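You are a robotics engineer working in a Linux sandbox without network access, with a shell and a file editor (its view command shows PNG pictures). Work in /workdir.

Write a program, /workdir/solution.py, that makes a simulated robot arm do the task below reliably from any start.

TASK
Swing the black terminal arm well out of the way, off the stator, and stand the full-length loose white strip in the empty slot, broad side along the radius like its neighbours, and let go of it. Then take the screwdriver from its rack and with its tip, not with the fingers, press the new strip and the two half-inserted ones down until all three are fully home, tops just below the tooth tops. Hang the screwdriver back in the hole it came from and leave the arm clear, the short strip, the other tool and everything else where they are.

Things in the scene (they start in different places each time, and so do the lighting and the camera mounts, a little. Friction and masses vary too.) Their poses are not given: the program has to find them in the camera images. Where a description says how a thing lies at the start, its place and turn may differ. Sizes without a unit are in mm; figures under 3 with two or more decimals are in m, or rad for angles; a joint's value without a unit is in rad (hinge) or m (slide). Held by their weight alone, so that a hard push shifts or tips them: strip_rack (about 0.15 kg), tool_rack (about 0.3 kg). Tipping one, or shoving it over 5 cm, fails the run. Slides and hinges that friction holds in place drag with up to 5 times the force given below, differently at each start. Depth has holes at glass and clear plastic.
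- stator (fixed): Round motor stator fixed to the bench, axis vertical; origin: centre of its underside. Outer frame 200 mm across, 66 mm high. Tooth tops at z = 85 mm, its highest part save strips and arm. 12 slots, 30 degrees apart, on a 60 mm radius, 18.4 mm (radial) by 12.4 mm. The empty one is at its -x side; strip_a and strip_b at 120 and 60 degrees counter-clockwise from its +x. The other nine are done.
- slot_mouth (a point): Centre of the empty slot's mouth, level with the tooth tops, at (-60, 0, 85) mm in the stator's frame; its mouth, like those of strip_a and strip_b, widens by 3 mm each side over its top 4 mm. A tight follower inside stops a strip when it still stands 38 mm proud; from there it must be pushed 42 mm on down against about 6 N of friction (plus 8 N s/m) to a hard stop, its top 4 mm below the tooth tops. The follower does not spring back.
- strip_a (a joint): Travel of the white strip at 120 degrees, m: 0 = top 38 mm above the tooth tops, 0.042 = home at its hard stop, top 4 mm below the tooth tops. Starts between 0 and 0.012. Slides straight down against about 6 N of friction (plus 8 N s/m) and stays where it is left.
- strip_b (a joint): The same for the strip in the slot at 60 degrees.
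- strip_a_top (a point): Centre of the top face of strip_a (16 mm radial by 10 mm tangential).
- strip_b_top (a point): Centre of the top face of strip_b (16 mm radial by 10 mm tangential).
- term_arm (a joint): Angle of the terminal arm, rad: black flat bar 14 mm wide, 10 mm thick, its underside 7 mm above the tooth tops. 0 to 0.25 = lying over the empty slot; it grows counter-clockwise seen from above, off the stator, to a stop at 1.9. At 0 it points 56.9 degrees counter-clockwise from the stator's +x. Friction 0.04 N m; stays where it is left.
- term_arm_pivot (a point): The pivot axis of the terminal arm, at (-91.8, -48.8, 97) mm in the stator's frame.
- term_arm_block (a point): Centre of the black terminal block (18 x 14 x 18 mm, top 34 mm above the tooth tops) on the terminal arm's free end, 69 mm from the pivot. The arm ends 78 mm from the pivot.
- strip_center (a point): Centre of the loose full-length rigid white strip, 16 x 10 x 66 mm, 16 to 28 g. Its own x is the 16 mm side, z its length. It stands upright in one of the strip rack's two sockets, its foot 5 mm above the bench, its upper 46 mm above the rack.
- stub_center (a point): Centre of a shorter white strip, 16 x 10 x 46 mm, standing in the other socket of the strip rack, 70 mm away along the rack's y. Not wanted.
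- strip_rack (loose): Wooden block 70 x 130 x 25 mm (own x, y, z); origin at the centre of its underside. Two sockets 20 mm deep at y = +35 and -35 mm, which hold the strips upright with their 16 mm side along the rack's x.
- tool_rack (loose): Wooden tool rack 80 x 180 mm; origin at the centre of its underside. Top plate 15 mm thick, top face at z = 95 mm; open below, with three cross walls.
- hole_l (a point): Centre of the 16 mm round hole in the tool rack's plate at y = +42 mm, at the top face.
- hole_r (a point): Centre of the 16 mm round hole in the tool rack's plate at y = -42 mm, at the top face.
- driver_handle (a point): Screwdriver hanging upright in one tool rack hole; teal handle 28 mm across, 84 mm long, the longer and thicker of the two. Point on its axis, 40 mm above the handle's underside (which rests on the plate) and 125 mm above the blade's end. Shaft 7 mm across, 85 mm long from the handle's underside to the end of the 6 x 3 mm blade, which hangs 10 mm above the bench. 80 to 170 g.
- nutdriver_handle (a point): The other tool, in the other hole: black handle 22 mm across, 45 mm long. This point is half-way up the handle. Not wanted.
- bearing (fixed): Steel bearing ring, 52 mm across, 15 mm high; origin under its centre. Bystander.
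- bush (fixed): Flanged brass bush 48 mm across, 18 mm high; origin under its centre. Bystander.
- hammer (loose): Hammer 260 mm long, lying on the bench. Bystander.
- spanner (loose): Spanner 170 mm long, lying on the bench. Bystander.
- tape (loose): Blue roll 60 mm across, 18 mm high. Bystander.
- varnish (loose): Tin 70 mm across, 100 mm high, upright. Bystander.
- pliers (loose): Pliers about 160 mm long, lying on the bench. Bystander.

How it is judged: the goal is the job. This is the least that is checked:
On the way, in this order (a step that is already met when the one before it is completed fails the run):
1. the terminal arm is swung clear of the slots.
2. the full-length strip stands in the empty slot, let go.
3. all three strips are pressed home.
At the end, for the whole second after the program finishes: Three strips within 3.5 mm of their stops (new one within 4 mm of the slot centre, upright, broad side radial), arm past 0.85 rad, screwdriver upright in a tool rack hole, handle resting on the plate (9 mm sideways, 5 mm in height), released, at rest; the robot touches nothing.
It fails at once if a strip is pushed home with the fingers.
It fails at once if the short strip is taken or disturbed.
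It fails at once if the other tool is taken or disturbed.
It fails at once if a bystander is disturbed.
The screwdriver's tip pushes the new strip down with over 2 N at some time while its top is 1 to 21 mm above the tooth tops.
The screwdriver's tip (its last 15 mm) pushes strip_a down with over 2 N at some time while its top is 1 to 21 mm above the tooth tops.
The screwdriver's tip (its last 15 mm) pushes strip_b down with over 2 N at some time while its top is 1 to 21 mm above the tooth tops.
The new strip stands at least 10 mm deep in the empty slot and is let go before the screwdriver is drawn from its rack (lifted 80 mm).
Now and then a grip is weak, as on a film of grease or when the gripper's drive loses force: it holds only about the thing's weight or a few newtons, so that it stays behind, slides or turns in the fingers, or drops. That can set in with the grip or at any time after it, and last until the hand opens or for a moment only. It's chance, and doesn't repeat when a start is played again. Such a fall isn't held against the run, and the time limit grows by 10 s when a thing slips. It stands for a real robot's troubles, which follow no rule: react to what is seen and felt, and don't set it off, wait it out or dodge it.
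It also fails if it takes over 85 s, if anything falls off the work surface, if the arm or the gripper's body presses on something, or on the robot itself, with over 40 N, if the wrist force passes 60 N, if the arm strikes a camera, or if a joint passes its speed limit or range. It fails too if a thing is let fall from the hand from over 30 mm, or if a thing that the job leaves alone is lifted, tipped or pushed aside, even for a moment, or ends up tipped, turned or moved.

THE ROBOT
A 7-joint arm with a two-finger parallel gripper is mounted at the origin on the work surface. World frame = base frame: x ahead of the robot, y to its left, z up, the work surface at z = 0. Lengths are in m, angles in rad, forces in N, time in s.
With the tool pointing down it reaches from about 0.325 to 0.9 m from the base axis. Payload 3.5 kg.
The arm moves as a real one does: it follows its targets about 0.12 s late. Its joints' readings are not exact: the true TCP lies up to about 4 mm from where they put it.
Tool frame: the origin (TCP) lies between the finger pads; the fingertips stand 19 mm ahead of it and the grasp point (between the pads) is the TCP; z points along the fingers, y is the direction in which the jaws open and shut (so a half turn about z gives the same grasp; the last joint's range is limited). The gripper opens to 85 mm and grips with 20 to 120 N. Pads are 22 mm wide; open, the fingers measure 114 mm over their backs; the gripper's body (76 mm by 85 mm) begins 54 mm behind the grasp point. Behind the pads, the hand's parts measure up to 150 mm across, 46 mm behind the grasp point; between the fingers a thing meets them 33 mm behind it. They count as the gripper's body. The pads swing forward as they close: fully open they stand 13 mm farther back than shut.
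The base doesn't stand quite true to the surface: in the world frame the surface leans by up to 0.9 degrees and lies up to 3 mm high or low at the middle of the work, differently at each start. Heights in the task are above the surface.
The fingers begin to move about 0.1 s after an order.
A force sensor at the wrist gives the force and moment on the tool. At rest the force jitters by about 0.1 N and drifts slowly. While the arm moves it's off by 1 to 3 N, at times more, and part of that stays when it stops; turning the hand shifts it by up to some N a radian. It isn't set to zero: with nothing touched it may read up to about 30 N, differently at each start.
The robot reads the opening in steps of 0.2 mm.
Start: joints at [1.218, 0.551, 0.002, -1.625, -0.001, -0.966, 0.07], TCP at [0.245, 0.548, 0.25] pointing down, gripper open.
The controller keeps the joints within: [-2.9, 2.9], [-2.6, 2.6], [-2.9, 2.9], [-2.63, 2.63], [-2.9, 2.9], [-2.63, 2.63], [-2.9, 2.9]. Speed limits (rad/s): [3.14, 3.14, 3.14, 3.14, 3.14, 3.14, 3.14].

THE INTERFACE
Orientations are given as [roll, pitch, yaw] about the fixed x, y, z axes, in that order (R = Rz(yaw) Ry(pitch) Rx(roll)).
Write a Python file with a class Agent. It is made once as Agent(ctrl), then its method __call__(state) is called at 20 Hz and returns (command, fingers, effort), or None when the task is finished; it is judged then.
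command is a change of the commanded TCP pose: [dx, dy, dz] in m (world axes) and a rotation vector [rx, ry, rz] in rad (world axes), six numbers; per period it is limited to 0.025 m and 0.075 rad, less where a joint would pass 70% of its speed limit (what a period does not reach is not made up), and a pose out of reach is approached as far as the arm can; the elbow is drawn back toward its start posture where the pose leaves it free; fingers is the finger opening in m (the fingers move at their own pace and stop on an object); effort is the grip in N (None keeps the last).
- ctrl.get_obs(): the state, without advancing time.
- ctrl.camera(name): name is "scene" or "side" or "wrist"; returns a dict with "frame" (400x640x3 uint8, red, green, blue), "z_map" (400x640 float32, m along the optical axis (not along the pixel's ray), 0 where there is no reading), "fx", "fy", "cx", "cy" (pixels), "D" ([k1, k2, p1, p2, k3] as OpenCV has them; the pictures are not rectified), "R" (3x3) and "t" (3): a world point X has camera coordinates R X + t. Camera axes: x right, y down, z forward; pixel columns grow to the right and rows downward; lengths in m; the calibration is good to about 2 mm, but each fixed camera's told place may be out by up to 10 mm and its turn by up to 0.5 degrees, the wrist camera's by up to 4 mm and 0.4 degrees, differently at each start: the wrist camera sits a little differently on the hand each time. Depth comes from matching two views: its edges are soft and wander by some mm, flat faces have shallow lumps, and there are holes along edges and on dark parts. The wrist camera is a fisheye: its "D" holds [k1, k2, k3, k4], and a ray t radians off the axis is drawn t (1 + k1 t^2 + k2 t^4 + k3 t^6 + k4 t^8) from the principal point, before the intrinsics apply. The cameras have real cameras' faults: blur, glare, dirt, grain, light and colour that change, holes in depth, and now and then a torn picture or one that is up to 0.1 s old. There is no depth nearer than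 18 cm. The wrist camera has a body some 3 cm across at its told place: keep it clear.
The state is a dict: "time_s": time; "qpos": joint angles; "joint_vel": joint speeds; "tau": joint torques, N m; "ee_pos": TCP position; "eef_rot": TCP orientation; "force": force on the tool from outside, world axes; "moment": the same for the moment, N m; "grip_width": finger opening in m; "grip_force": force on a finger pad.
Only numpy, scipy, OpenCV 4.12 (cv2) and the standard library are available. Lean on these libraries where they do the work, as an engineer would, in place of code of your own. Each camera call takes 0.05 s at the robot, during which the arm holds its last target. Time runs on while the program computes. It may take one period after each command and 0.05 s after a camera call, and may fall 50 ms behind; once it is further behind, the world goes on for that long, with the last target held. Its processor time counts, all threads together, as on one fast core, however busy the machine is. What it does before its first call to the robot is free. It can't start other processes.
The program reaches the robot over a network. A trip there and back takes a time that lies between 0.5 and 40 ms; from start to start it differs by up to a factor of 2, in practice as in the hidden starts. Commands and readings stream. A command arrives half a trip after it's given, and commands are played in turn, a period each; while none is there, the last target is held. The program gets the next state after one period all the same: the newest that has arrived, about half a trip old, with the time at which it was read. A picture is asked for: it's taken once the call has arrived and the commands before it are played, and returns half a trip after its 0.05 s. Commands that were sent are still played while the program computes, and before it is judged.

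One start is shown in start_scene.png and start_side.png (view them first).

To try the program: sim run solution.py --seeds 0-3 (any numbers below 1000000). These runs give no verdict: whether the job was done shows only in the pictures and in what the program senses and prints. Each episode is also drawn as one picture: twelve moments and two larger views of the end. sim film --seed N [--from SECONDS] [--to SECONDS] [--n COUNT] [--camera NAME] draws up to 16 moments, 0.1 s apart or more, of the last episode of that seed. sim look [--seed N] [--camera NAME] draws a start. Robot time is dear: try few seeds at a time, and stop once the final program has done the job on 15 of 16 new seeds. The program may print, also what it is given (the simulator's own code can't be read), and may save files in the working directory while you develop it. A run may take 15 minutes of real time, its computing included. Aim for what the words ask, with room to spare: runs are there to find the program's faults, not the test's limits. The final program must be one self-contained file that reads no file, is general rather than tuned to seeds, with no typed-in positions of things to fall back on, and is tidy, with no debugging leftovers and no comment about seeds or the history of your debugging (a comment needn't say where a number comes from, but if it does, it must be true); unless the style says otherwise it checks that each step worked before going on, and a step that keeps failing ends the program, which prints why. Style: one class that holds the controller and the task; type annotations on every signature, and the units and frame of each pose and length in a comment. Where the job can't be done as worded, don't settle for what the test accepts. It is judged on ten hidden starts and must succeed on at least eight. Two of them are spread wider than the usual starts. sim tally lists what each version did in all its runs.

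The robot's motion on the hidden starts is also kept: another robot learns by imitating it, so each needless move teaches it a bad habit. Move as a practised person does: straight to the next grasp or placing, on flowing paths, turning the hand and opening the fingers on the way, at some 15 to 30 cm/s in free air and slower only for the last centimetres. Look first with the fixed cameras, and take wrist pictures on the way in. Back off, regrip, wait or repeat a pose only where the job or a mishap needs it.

View /workdir/start_scene.png

View /workdir/start_side.png

```bash
cd /workdir; ls -la; sim --help; sim run --help; sim film --help; sim look --help; nproc; python3 -V; python3 -c "import cv2, scipy, numpy; print(cv2.__version__, scipy.__version__, numpy.__version__)"; python3 -c "import matplotlib"
```

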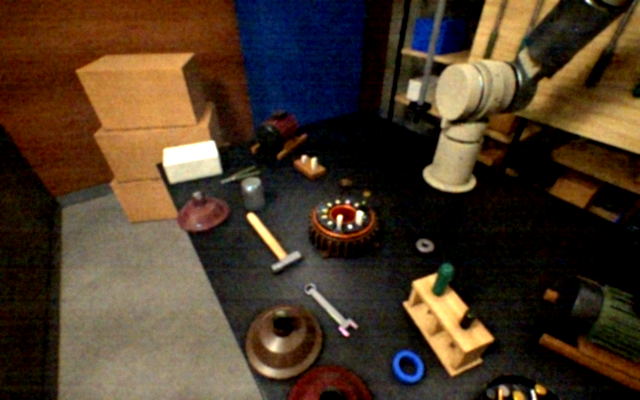

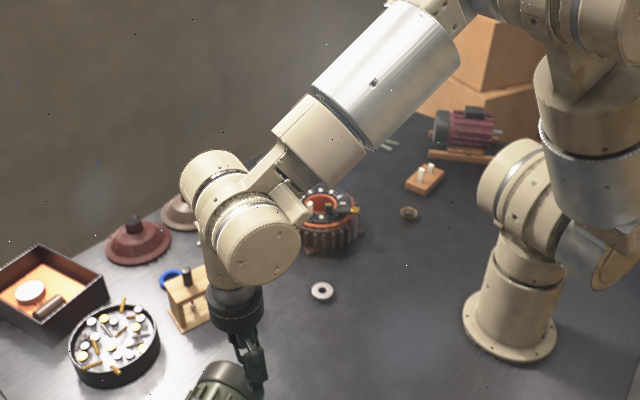

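```text
total 712
drwxr-xr-x  3 agent agent   4096 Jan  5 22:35 .
drwxr-xr-x 23 root  root    4096 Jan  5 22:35 ..
drwxr-xr-x  2 agent agent   4096 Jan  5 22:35 pics
-rw-r--r--  1 agent agent 368566 Jan  1  1970 start_scene.png
-rw-r--r--  1 agent agent 345038 Jan  1  1970 start_side.png
usage: sim [-h] {run,look,film,tally} ...

positional arguments:
  {run,look,film,tally}

options:
  -h, --help            show this help message and exit
usage: sim run [-h] [--seeds SEEDS] [--film] program

positional arguments:
  program

options:
  -h, --help     show this help message and exit
  --seeds SEEDS
  --film
usage: sim film [-h] [--seed SEED] [--from START] [--to STOP] [--n N]
                [--camera CAMERA]

options:
  -h, --help       show this help message and exit
  --seed SEED
  --from START
  --to STOP
  --n N
  --camera CAMERA
usage: sim look [-h] [--seed SEED] [--camera CAMERA]

options:
  -h, --help       show this help message and exit
  --seed SEED
  --camera CAMERA
4
Python 3.13.15
4.12.0 1.16.1 2.3.5
Traceback (most recent call last):
  File "<string>", line 1, in <module>
    import matplotlib
ModuleNotFoundError: No module named 'matplotlib'
```

```bash
cd /workdir; mkdir -p data; cat > cap.py <<'E'
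import numpy as np, pickle, time, os
class Agent:
    def __init__(s, ctrl):
        s.c=ctrl
    def __call__(s, st):
        d={n:s.c.camera(n) for n in ("scene","side","wrist")}
        d['scene2']=s.c.camera('scene'); d['side2']=s.c.camera('side')
        d['st']=st
        k="%.4f"%d['scene']['t'][0]
        pickle.dump(d,open('/workdir/data/start_%s.pkl'%k,'wb'))
        print(k, os.getcwd(), st)
        for n in ("scene","side","wrist"):
            c=d[n]; print(n,{k:np.round(v,4).tolist() for k,v in c.items() if k not in('frame','z_map')}, -np.array(c['R']).T@c['t'])
        return None
E
time sim run cap.py --seeds 0-7; ls data pics
```

```text
seed 0: ran (1.66 s)
  peaks (forces smoothed over 0.04 s; joint_speed as a share of its limit): {'wrist_N': 0.16, 'joint_speed': 0.0}
  printed:
    0.4918 /workdir {'time_s': 0.0, 'qpos': array([ 1.21783045e+00,  5.51412456e-01,  3.34540133e-03, -1.62994065e+00,
            7.22744227e-05, -9.65552623e-01,  7.03314860e-02]), 'joint_vel': array([-2.88519765e-03, -2.15592184e-04, -2.19852533e-03,  1.19874759e-04,
            1.64591111e-07, -1.41425355e-04,  4.84615612e-05]), 'tau': array([-3.21763253e-01, -7.04157815e+01, -5.89765485e+00,  1.68397852e+01,
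           -1.21075171e+00, -1.41918718e-01,  9.19835142e-03]), 'ee_pos': array([0.2430262 , 0.54549357, 0.24837899]), 'eef_rot': array([-3.14015658,  0.00542434,  1.15066335]), 'force': array([ 2.39878546,  4.45905063, -7.45925067]), 'moment': array([ 0.10583229, -0.14065052, -0.05221602]), 'grip_force': 0.0, 'grip_width': 0.08531000000000001}
    scene {'fx': 290.2, 'fy': 290.2, 'cx': 323.3889, 'cy': 203.0111, 'D': [0.0, 0.0, 0.0, 0.0, 0.0], 'R': [[-0.8289, 0.5592, 0.0161], [0.3607, 0.5562, -0.7487], [-0.4276, -0.6148, -0.6627]], 't': [0.4918, -0.1174, 1.1714]} [0.95088704 0.51042727 0.6804832 ]
    side {'fx': 489.59, 'fy': 489.59, 'cx': 316.41, 'cy': 177.19, 'D': [0.0, 0.0, 0.0, 0.0, 0.0], 'R': [[-0.769, -0.6391, 0.0106], [-0.3799, 0.4436, -0.8117], [0.5141, -0.6283, -0.584]], 't': [0.427, 0.3201, 1.0682]} [-0.09911366  0.80198854  0.87911098]
    wrist {'fx': 178.4733, 'fy': 178.4733, 'cx': 321.6667, 'cy': 201.7667, 'D': [0.0717, -0.0273, 0.0027, -0.0004], 'R': [[0.9122, -0.4096, -0.0017], [-0.3917, -0.8734, 0.2894], [-0.12, -0.2634, -0.9572]], 't': [0.0119, 0.5331, 0.5508]} [0.26408043 0.61554394 0.37291036]
seed 1: ran (1.64 s)
  peaks (forces smoothed over 0.04 s; joint_speed as a share of its limit): {'wrist_N': 0.14, 'joint_speed': 0.0}
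  printed:
    0.4831 /workdir {'time_s': 0.0, 'qpos': array([ 1.21802911e+00,  5.51429899e-01,  3.37982437e-03, -1.63002690e+00,
            1.26073675e-04, -9.65497584e-01,  7.02920620e-02]), 'joint_vel': array([-2.94205419e-03, -1.51524112e-04, -8.83610565e-04,  3.28590842e-05,
           -4.57629360e-04, -9.99368221e-05,  3.21390873e-04]), 'tau': array([-8.84229443e-01, -6.95827217e+01, -5.96195185e+00,  1.70544905e+01,
           -1.24404513e+00, -6.07778267e-02,  9.14571776e-03]), 'ee_pos': array([0.24287678, 0.54552664, 0.2483353 ]), 'eef_rot': array([-3.14009776,  0.00547717,  1.15090028]), 'force': array([ 0.62219429, -4.35889993, -1.92638144]), 'moment': array([-0.04346977,  0.00820775, -0.05213945]), 'grip_force': 0.0, 'grip_width': 0.08531000000000001}
    scene {'fx': 290.2, 'fy': 290.2, 'cx': 323.3889, 'cy': 203.0111, 'D': [0.0, 0.0, 0.0, 0.0, 0.0], 'R': [[-0.8125, 0.5827, 0.0161], [0.3656, 0.5309, -0.7645], [-0.4541, -0.6153, -0.6444]], 't': [0.4831, -0.1371, 1.146]} [0.96302729 0.49635947 0.62592225]
    side {'fx': 489.59, 'fy': 489.59, 'cx': 316.41, 'cy': 177.19, 'D': [0.0, 0.0, 0.0, 0.0, 0.0], 'R': [[-0.787, -0.617, -0.0061], [-0.3587, 0.4656, -0.809], [0.502, -0.6345, -0.5877]], 't': [0.444, 0.3061, 1.0914]} [-0.08863017  0.82394089  0.89175563]
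    wrist {'fx': 178.4733, 'fy': 178.4733, 'cx': 321.6667, 'cy': 201.7667, 'D': [0.0717, -0.0273, 0.0027, -0.0004], 'R': [[0.9124, -0.4094, -0.0018], [-0.3914, -0.8735, 0.2895], [-0.1201, -0.2634, -0.9572]], 't': [0.0119, 0.5331, 0.5508]} [0.2638966  0.6155993  0.37287756]
seed 2: ran (1.67 s)
  peaks (forces smoothed over 0.04 s; joint_speed as a share of its limit): {'wrist_N': 0.18, 'joint_speed': 0.0}
  printed:
    0.5105 /workdir {'time_s': 0.0, 'qpos': array([ 1.21783370e+00,  5.51431454e-01,  3.35226317e-03, -1.62992719e+00,
            4.37900516e-05, -9.65469545e-01,  7.03055566e-02]), 'joint_vel': array([-0.00199204,  0.00030902, -0.00118651, -0.00031691,  0.00034527,
           -0.00036004, -0.0004956 ]), 'tau': array([-1.09803998e-01, -7.06019574e+01, -5.88180023e+00,  1.67933920e+01,
           -1.19718544e+00, -1.52628496e-01, -1.52193925e-03]), 'ee_pos': array([0.24303951, 0.54552502, 0.24837275]), 'eef_rot': array([-3.14017066,  0.00534554,  1.15071446]), 'force': array([-0.18070469, -1.57225245, -6.43005753]), 'moment': array([ 0.06175947,  0.08991935, -0.02529022]), 'grip_force': 0.0, 'grip_width': 0.08531000000000001}
    scene {'fx': 290.2, 'fy': 290.2, 'cx': 323.3889, 'cy': 203.0111, 'D': [0.0, 0.0, 0.0, 0.0, 0.0], 'R': [[-0.8228, 0.5681, -0.0143], [0.3787, 0.5293, -0.7592], [-0.4237, -0.6302, -0.6506]], 't': [0.5105, -0.1386, 1.1669]} [0.966991   0.51861935 0.66133269]
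    side {'fx': 489.59, 'fy': 489.59, 'cx': 316.41, 'cy': 177.19, 'D': [0.0, 0.0, 0.0, 0.0, 0.0], 'R': [[-0.7733, -0.634, -0.0084], [-0.3666, 0.4579, -0.8099], [0.5173, -0.6232, -0.5865]], 't': [0.4467, 0.3257, 1.1008]} [-0.10467728  0.82013955  0.91313184]
    wrist {'fx': 178.4733, 'fy': 178.4733, 'cx': 321.6667, 'cy': 201.7667, 'D': [0.0717, -0.0273, 0.0027, -0.0004], 'R': [[0.9122, -0.4097, -0.0017], [-0.3917, -0.8734, 0.2894], [-0.12, -0.2633, -0.9572]], 't': [0.0118, 0.5331, 0.5508]} [0.26413163 0.61552978 0.37292737]
seed 3: ran (1.63 s)
  peaks (forces smoothed over 0.04 s; joint_speed as a share of its limit): {'wrist_N': 0.19, 'joint_speed': 0.0}
  printed:
    0.5106 /workdir {'time_s': 0.0, 'qpos': array([ 1.21762416e+00,  5.51428255e-01,  3.20087697e-03, -1.62993744e+00,
            3.68871924e-05, -9.65433452e-01,  7.03118648e-02]), 'joint_vel': array([-2.01260140e-03,  4.45723667e-04, -1.34852377e-03, -6.10281830e-04,
           -6.75611613e-04,  3.65539622e-05,  2.28336364e-04]), 'tau': array([ 9.96242195e-01, -7.04963595e+01, -5.54933841e+00,  1.68069282e+01,
           -1.14968595e+00, -1.14744787e-01,  1.12059732e-02]), 'ee_pos': array([0.24322995, 0.5454314 , 0.24838412]), 'eef_rot': array([-3.14025345,  0.00531085,  1.15037314]), 'force': array([2.13751869, 0.0670006 , 0.34727172]), 'moment': array([ 0.00044783, -0.03292328, -0.01944103]), 'grip_force': 0.0, 'grip_width': 0.08531000000000001}
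    scene {'fx': 290.2, 'fy': 290.2, 'cx': 323.3889, 'cy': 203.0111, 'D': [0.0, 0.0, 0.0, 0.0, 0.0], 'R': [[-0.8218, 0.5696, -0.0174], [0.3856, 0.5333, -0.7529], [-0.4195, -0.6255, -0.6578]], 't': [0.5106, -0.1422, 1.1561]} [0.95944163 0.50808598 0.66236301]
    side {'fx': 489.59, 'fy': 489.59, 'cx': 316.41, 'cy': 177.19, 'D': [0.0, 0.0, 0.0, 0.0, 0.0], 'R': [[-0.7799, -0.6259, -0.0024], [-0.3414, 0.4286, -0.8365], [0.5246, -0.6516, -0.5479]], 't': [0.42, 0.3192, 1.0853]} [-0.1327957   0.83324262  0.86265102]
    wrist {'fx': 178.4733, 'fy': 178.4733, 'cx': 321.6667, 'cy': 201.7667, 'D': [0.0717, -0.0273, 0.0027, -0.0004], 'R': [[0.9122, -0.4098, -0.0016], [-0.3919, -0.8733, 0.2893], [-0.12, -0.2633, -0.9572]], 't': [0.0118, 0.5332, 0.5507]} [0.26424602 0.61548431 0.3729299 ]
seed 4: ran (1.66 s)
  peaks (forces smoothed over 0.04 s; joint_speed as a share of its limit): {'wrist_N': 0.15, 'joint_speed': 0.0}
  printed:
    0.4659 /workdir {'time_s': 0.0, 'qpos': array([ 1.21798431e+00,  5.51434097e-01,  3.36357034e-03, -1.62454949e+00,
            1.37474282e-04, -9.65603448e-01,  7.02682001e-02]), 'joint_vel': array([-2.79702677e-03, -4.48826755e-04, -1.61437467e-03, -4.61759154e-05,
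           -6.63210766e-04,  2.00218554e-04,  4.70384107e-04]), 'tau': array([-6.27948980e-01, -6.96663869e+01, -5.88017207e+00,  1.89234610e+01,
           -1.25970278e+00, -5.52053082e-02, -3.93544960e-03]), 'ee_pos': array([0.24391673, 0.5482715 , 0.25009196]), 'eef_rot': array([-3.13972141e+00,  1.23027096e-04,  1.15085056e+00]), 'force': array([-5.40553348, -0.52087575, -1.59556449]), 'moment': array([ 0.01306003,  0.16018815, -0.05156243]), 'grip_force': 0.0, 'grip_width': 0.08531000000000001}
    scene {'fx': 290.2, 'fy': 290.2, 'cx': 323.3889, 'cy': 203.0111, 'D': [0.0, 0.0, 0.0, 0.0, 0.0], 'R': [[-0.8065, 0.5913, 0.0013], [0.3702, 0.5067, -0.7786], [-0.461, -0.6274, -0.6275]], 't': [0.4659, -0.1196, 1.1977]} [0.97221334 0.53654825 0.65787428]
    side {'fx': 489.59, 'fy': 489.59, 'cx': 316.41, 'cy': 177.19, 'D': [0.0, 0.0, 0.0, 0.0, 0.0], 'R': [[-0.7881, -0.6154, 0.0129], [-0.3776, 0.4668, -0.7997], [0.4861, -0.6352, -0.6002]], 't': [0.4187, 0.3233, 1.0868]} [-0.0762534   0.7970799   0.90546018]
    wrist {'fx': 178.4733, 'fy': 178.4733, 'cx': 321.6667, 'cy': 201.7667, 'D': [0.0717, -0.0273, 0.0027, -0.0004], 'R': [[0.9123, -0.4095, -0.0021], [-0.392, -0.8749, 0.2844], [-0.1183, -0.2586, -0.9587]], 't': [0.0122, 0.5376, 0.5506]} [0.26473522 0.61770372 0.37502804]
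seed 5: ran (1.69 s)
  peaks (forces smoothed over 0.04 s; joint_speed as a share of its limit): {'wrist_N': 0.15, 'joint_speed': 0.0}
  printed:
    0.5288 /workdir {'time_s': 0.0, 'qpos': array([ 1.21786847e+00,  5.51413715e-01,  3.37701093e-03, -1.62459546e+00,
            1.08988506e-04, -9.65468202e-01,  7.02626653e-02]), 'joint_vel': array([-2.90260023e-03, -6.90332638e-04, -1.26283031e-03,  1.89338238e-04,
           -9.88053576e-05, -8.72489715e-04, -4.98185876e-04]), 'tau': array([-7.82302341e-02, -7.07910505e+01, -5.96876810e+00,  1.86459535e+01,
           -1.23360704e+00, -1.12723202e-01,  1.33682201e-02]), 'ee_pos': array([0.24398807, 0.54826485, 0.25008973]), 'eef_rot': array([-3.13973016e+00,  1.24366280e-05,  1.15076774e+00]), 'force': array([ 0.95738907, -5.22181714, -1.04380013]), 'moment': array([-0.31183126, -0.09810883,  0.22151603]), 'grip_force': 0.0, 'grip_width': 0.08531000000000001}
    scene {'fx': 290.2, 'fy': 290.2, 'cx': 323.3889, 'cy': 203.0111, 'D': [0.0, 0.0, 0.0, 0.0, 0.0], 'R': [[-0.8461, 0.5324, 0.0266], [0.33, 0.5624, -0.7582], [-0.4186, -0.6327, -0.6515]], 't': [0.5288, -0.0935, 1.1488]} [0.95912784 0.49790145 0.66347109]
    side {'fx': 489.59, 'fy': 489.59, 'cx': 316.41, 'cy': 177.19, 'D': [0.0, 0.0, 0.0, 0.0, 0.0], 'R': [[-0.7833, -0.6207, -0.033], [-0.3378, 0.4697, -0.8157], [0.5218, -0.6278, -0.5776]], 't': [0.4384, 0.3163, 1.0901]} [-0.11858439  0.80795005  0.90206166]
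    wrist {'fx': 178.4733, 'fy': 178.4733, 'cx': 321.6667, 'cy': 201.7667, 'D': [0.0717, -0.0273, 0.0027, -0.0004], 'R': [[0.9122, -0.4096, -0.0021], [-0.3922, -0.8749, 0.2842], [-0.1183, -0.2584, -0.9588]], 't': [0.0122, 0.5377, 0.5505]} [0.264874   0.6176746  0.37504941]
seed 6: ran (1.65 s)
  peaks (forces smoothed over 0.04 s; joint_speed as a share of its limit): {'wrist_N': 0.14, 'joint_speed': 0.0}
  printed:
    0.4931 /workdir {'time_s': 0.0, 'qpos': array([ 1.21799012e+00,  5.51409894e-01,  3.39191437e-03, -1.62457402e+00,
            1.15740547e-04, -9.65486084e-01,  7.02967378e-02]), 'joint_vel': array([-2.65761858e-03, -5.34226224e-04, -1.87709707e-03,  8.95609471e-04,
            1.73765119e-04, -9.87795660e-04, -3.11455253e-06]), 'tau': array([-7.64286032e-01, -6.99244094e+01, -5.98957055e+00,  1.88594199e+01,
           -1.27472475e+00, -5.42402306e-02,  2.14023943e-03]), 'ee_pos': array([0.24391465, 0.54830554, 0.25009736]), 'eef_rot': array([-3.13971632e+00,  6.04964551e-06,  1.15086417e+00]), 'force': array([-2.26509815,  5.98193831,  0.6533802 ]), 'moment': array([0.16003867, 0.05750939, 0.02983144]), 'grip_force': 0.0, 'grip_width': 0.08531000000000001}
    scene {'fx': 290.2, 'fy': 290.2, 'cx': 323.3889, 'cy': 203.0111, 'D': [0.0, 0.0, 0.0, 0.0, 0.0], 'R': [[-0.8231, 0.5678, 0.0101], [0.3662, 0.5442, -0.7548], [-0.4341, -0.6176, -0.6558]], 't': [0.4931, -0.1282, 1.1693]} [0.96042881 0.51192226 0.6651718 ]
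    side {'fx': 489.59, 'fy': 489.59, 'cx': 316.41, 'cy': 177.19, 'D': [0.0, 0.0, 0.0, 0.0, 0.0], 'R': [[-0.7771, -0.6289, 0.0255], [-0.3774, 0.4332, -0.8184], [0.5037, -0.6456, -0.574]], 't': [0.4165, 0.3487, 1.0849]} [-0.09129179  0.81128649  0.89755128]
    wrist {'fx': 178.4733, 'fy': 178.4733, 'cx': 321.6667, 'cy': 201.7667, 'D': [0.0717, -0.0273, 0.0027, -0.0004], 'R': [[0.9123, -0.4094, -0.0022], [-0.392, -0.8749, 0.2843], [-0.1183, -0.2585, -0.9587]], 't': [0.0122, 0.5376, 0.5506]} [0.26470411 0.61773725 0.37503071]
seed 7: ran (1.68 s)
  peaks (forces smoothed over 0.04 s; joint_speed as a share of its limit): {'wrist_N': 0.17, 'joint_speed': 0.0}
  printed:
    0.5066 /workdir {'time_s': 0.0, 'qpos': array([ 1.21773370e+00,  5.51435514e-01,  3.32494035e-03, -1.62460323e+00,
            7.26294871e-05, -9.65451619e-01,  7.02959189e-02]), 'joint_vel': array([-2.34609322e-03,  9.98363216e-05, -1.25901972e-03,  1.88223821e-04,
           -3.61123898e-04, -3.71871786e-04, -4.04651893e-04]), 'tau': array([ 2.30104817e-01, -7.09032720e+01, -5.83846670e+00,  1.86433284e+01,
           -1.20406077e+00, -1.29367044e-01,  1.00264195e-02]), 'ee_pos': array([0.24409595, 0.54821245, 0.25008035]), 'eef_rot': array([-3.13978805e+00,  2.14958244e-05,  1.15057604e+00]), 'force': array([ 1.26666734, -4.19219455,  0.44619728]), 'moment': array([-0.09648226, -0.02353732,  0.01094694]), 'grip_force': 0.0, 'grip_width': 0.08531000000000001}
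    scene {'fx': 290.2, 'fy': 290.2, 'cx': 323.3889, 'cy': 203.0111, 'D': [0.0, 0.0, 0.0, 0.0, 0.0], 'R': [[-0.8257, 0.5639, -0.0151], [0.3746, 0.5282, -0.762], [-0.4217, -0.6348, -0.6474]], 't': [0.5066, -0.1238, 1.1258]} [0.93939744 0.49444558 0.64217191]
    side {'fx': 489.59, 'fy': 489.59, 'cx': 316.41, 'cy': 177.19, 'D': [0.0, 0.0, 0.0, 0.0, 0.0], 'R': [[-0.7757, -0.6301, -0.0365], [-0.3549, 0.4833, -0.8003], [0.5219, -0.6078, -0.5985]], 't': [0.4376, 0.29, 1.0872]} [-0.12504828  0.79635807  0.89874218]
    wrist {'fx': 178.4733, 'fy': 178.4733, 'cx': 321.6667, 'cy': 201.7667, 'D': [0.0717, -0.0273, 0.0027, -0.0004], 'R': [[0.9122, -0.4097, -0.0021], [-0.3923, -0.8748, 0.2842], [-0.1182, -0.2584, -0.9588]], 't': [0.0122, 0.5377, 0.5505]} [0.26494894 0.61764421 0.37505245]
8 run
data:
start_0.4659.pkl
start_0.4831.pkl
start_0.4918.pkl
start_0.4931.pkl
start_0.5066.pkl
start_0.5105.pkl
start_0.5106.pkl
start_0.5288.pkl

pics:

real	0m13.435s
user	0m0.023s
sys	0m0.008s
```

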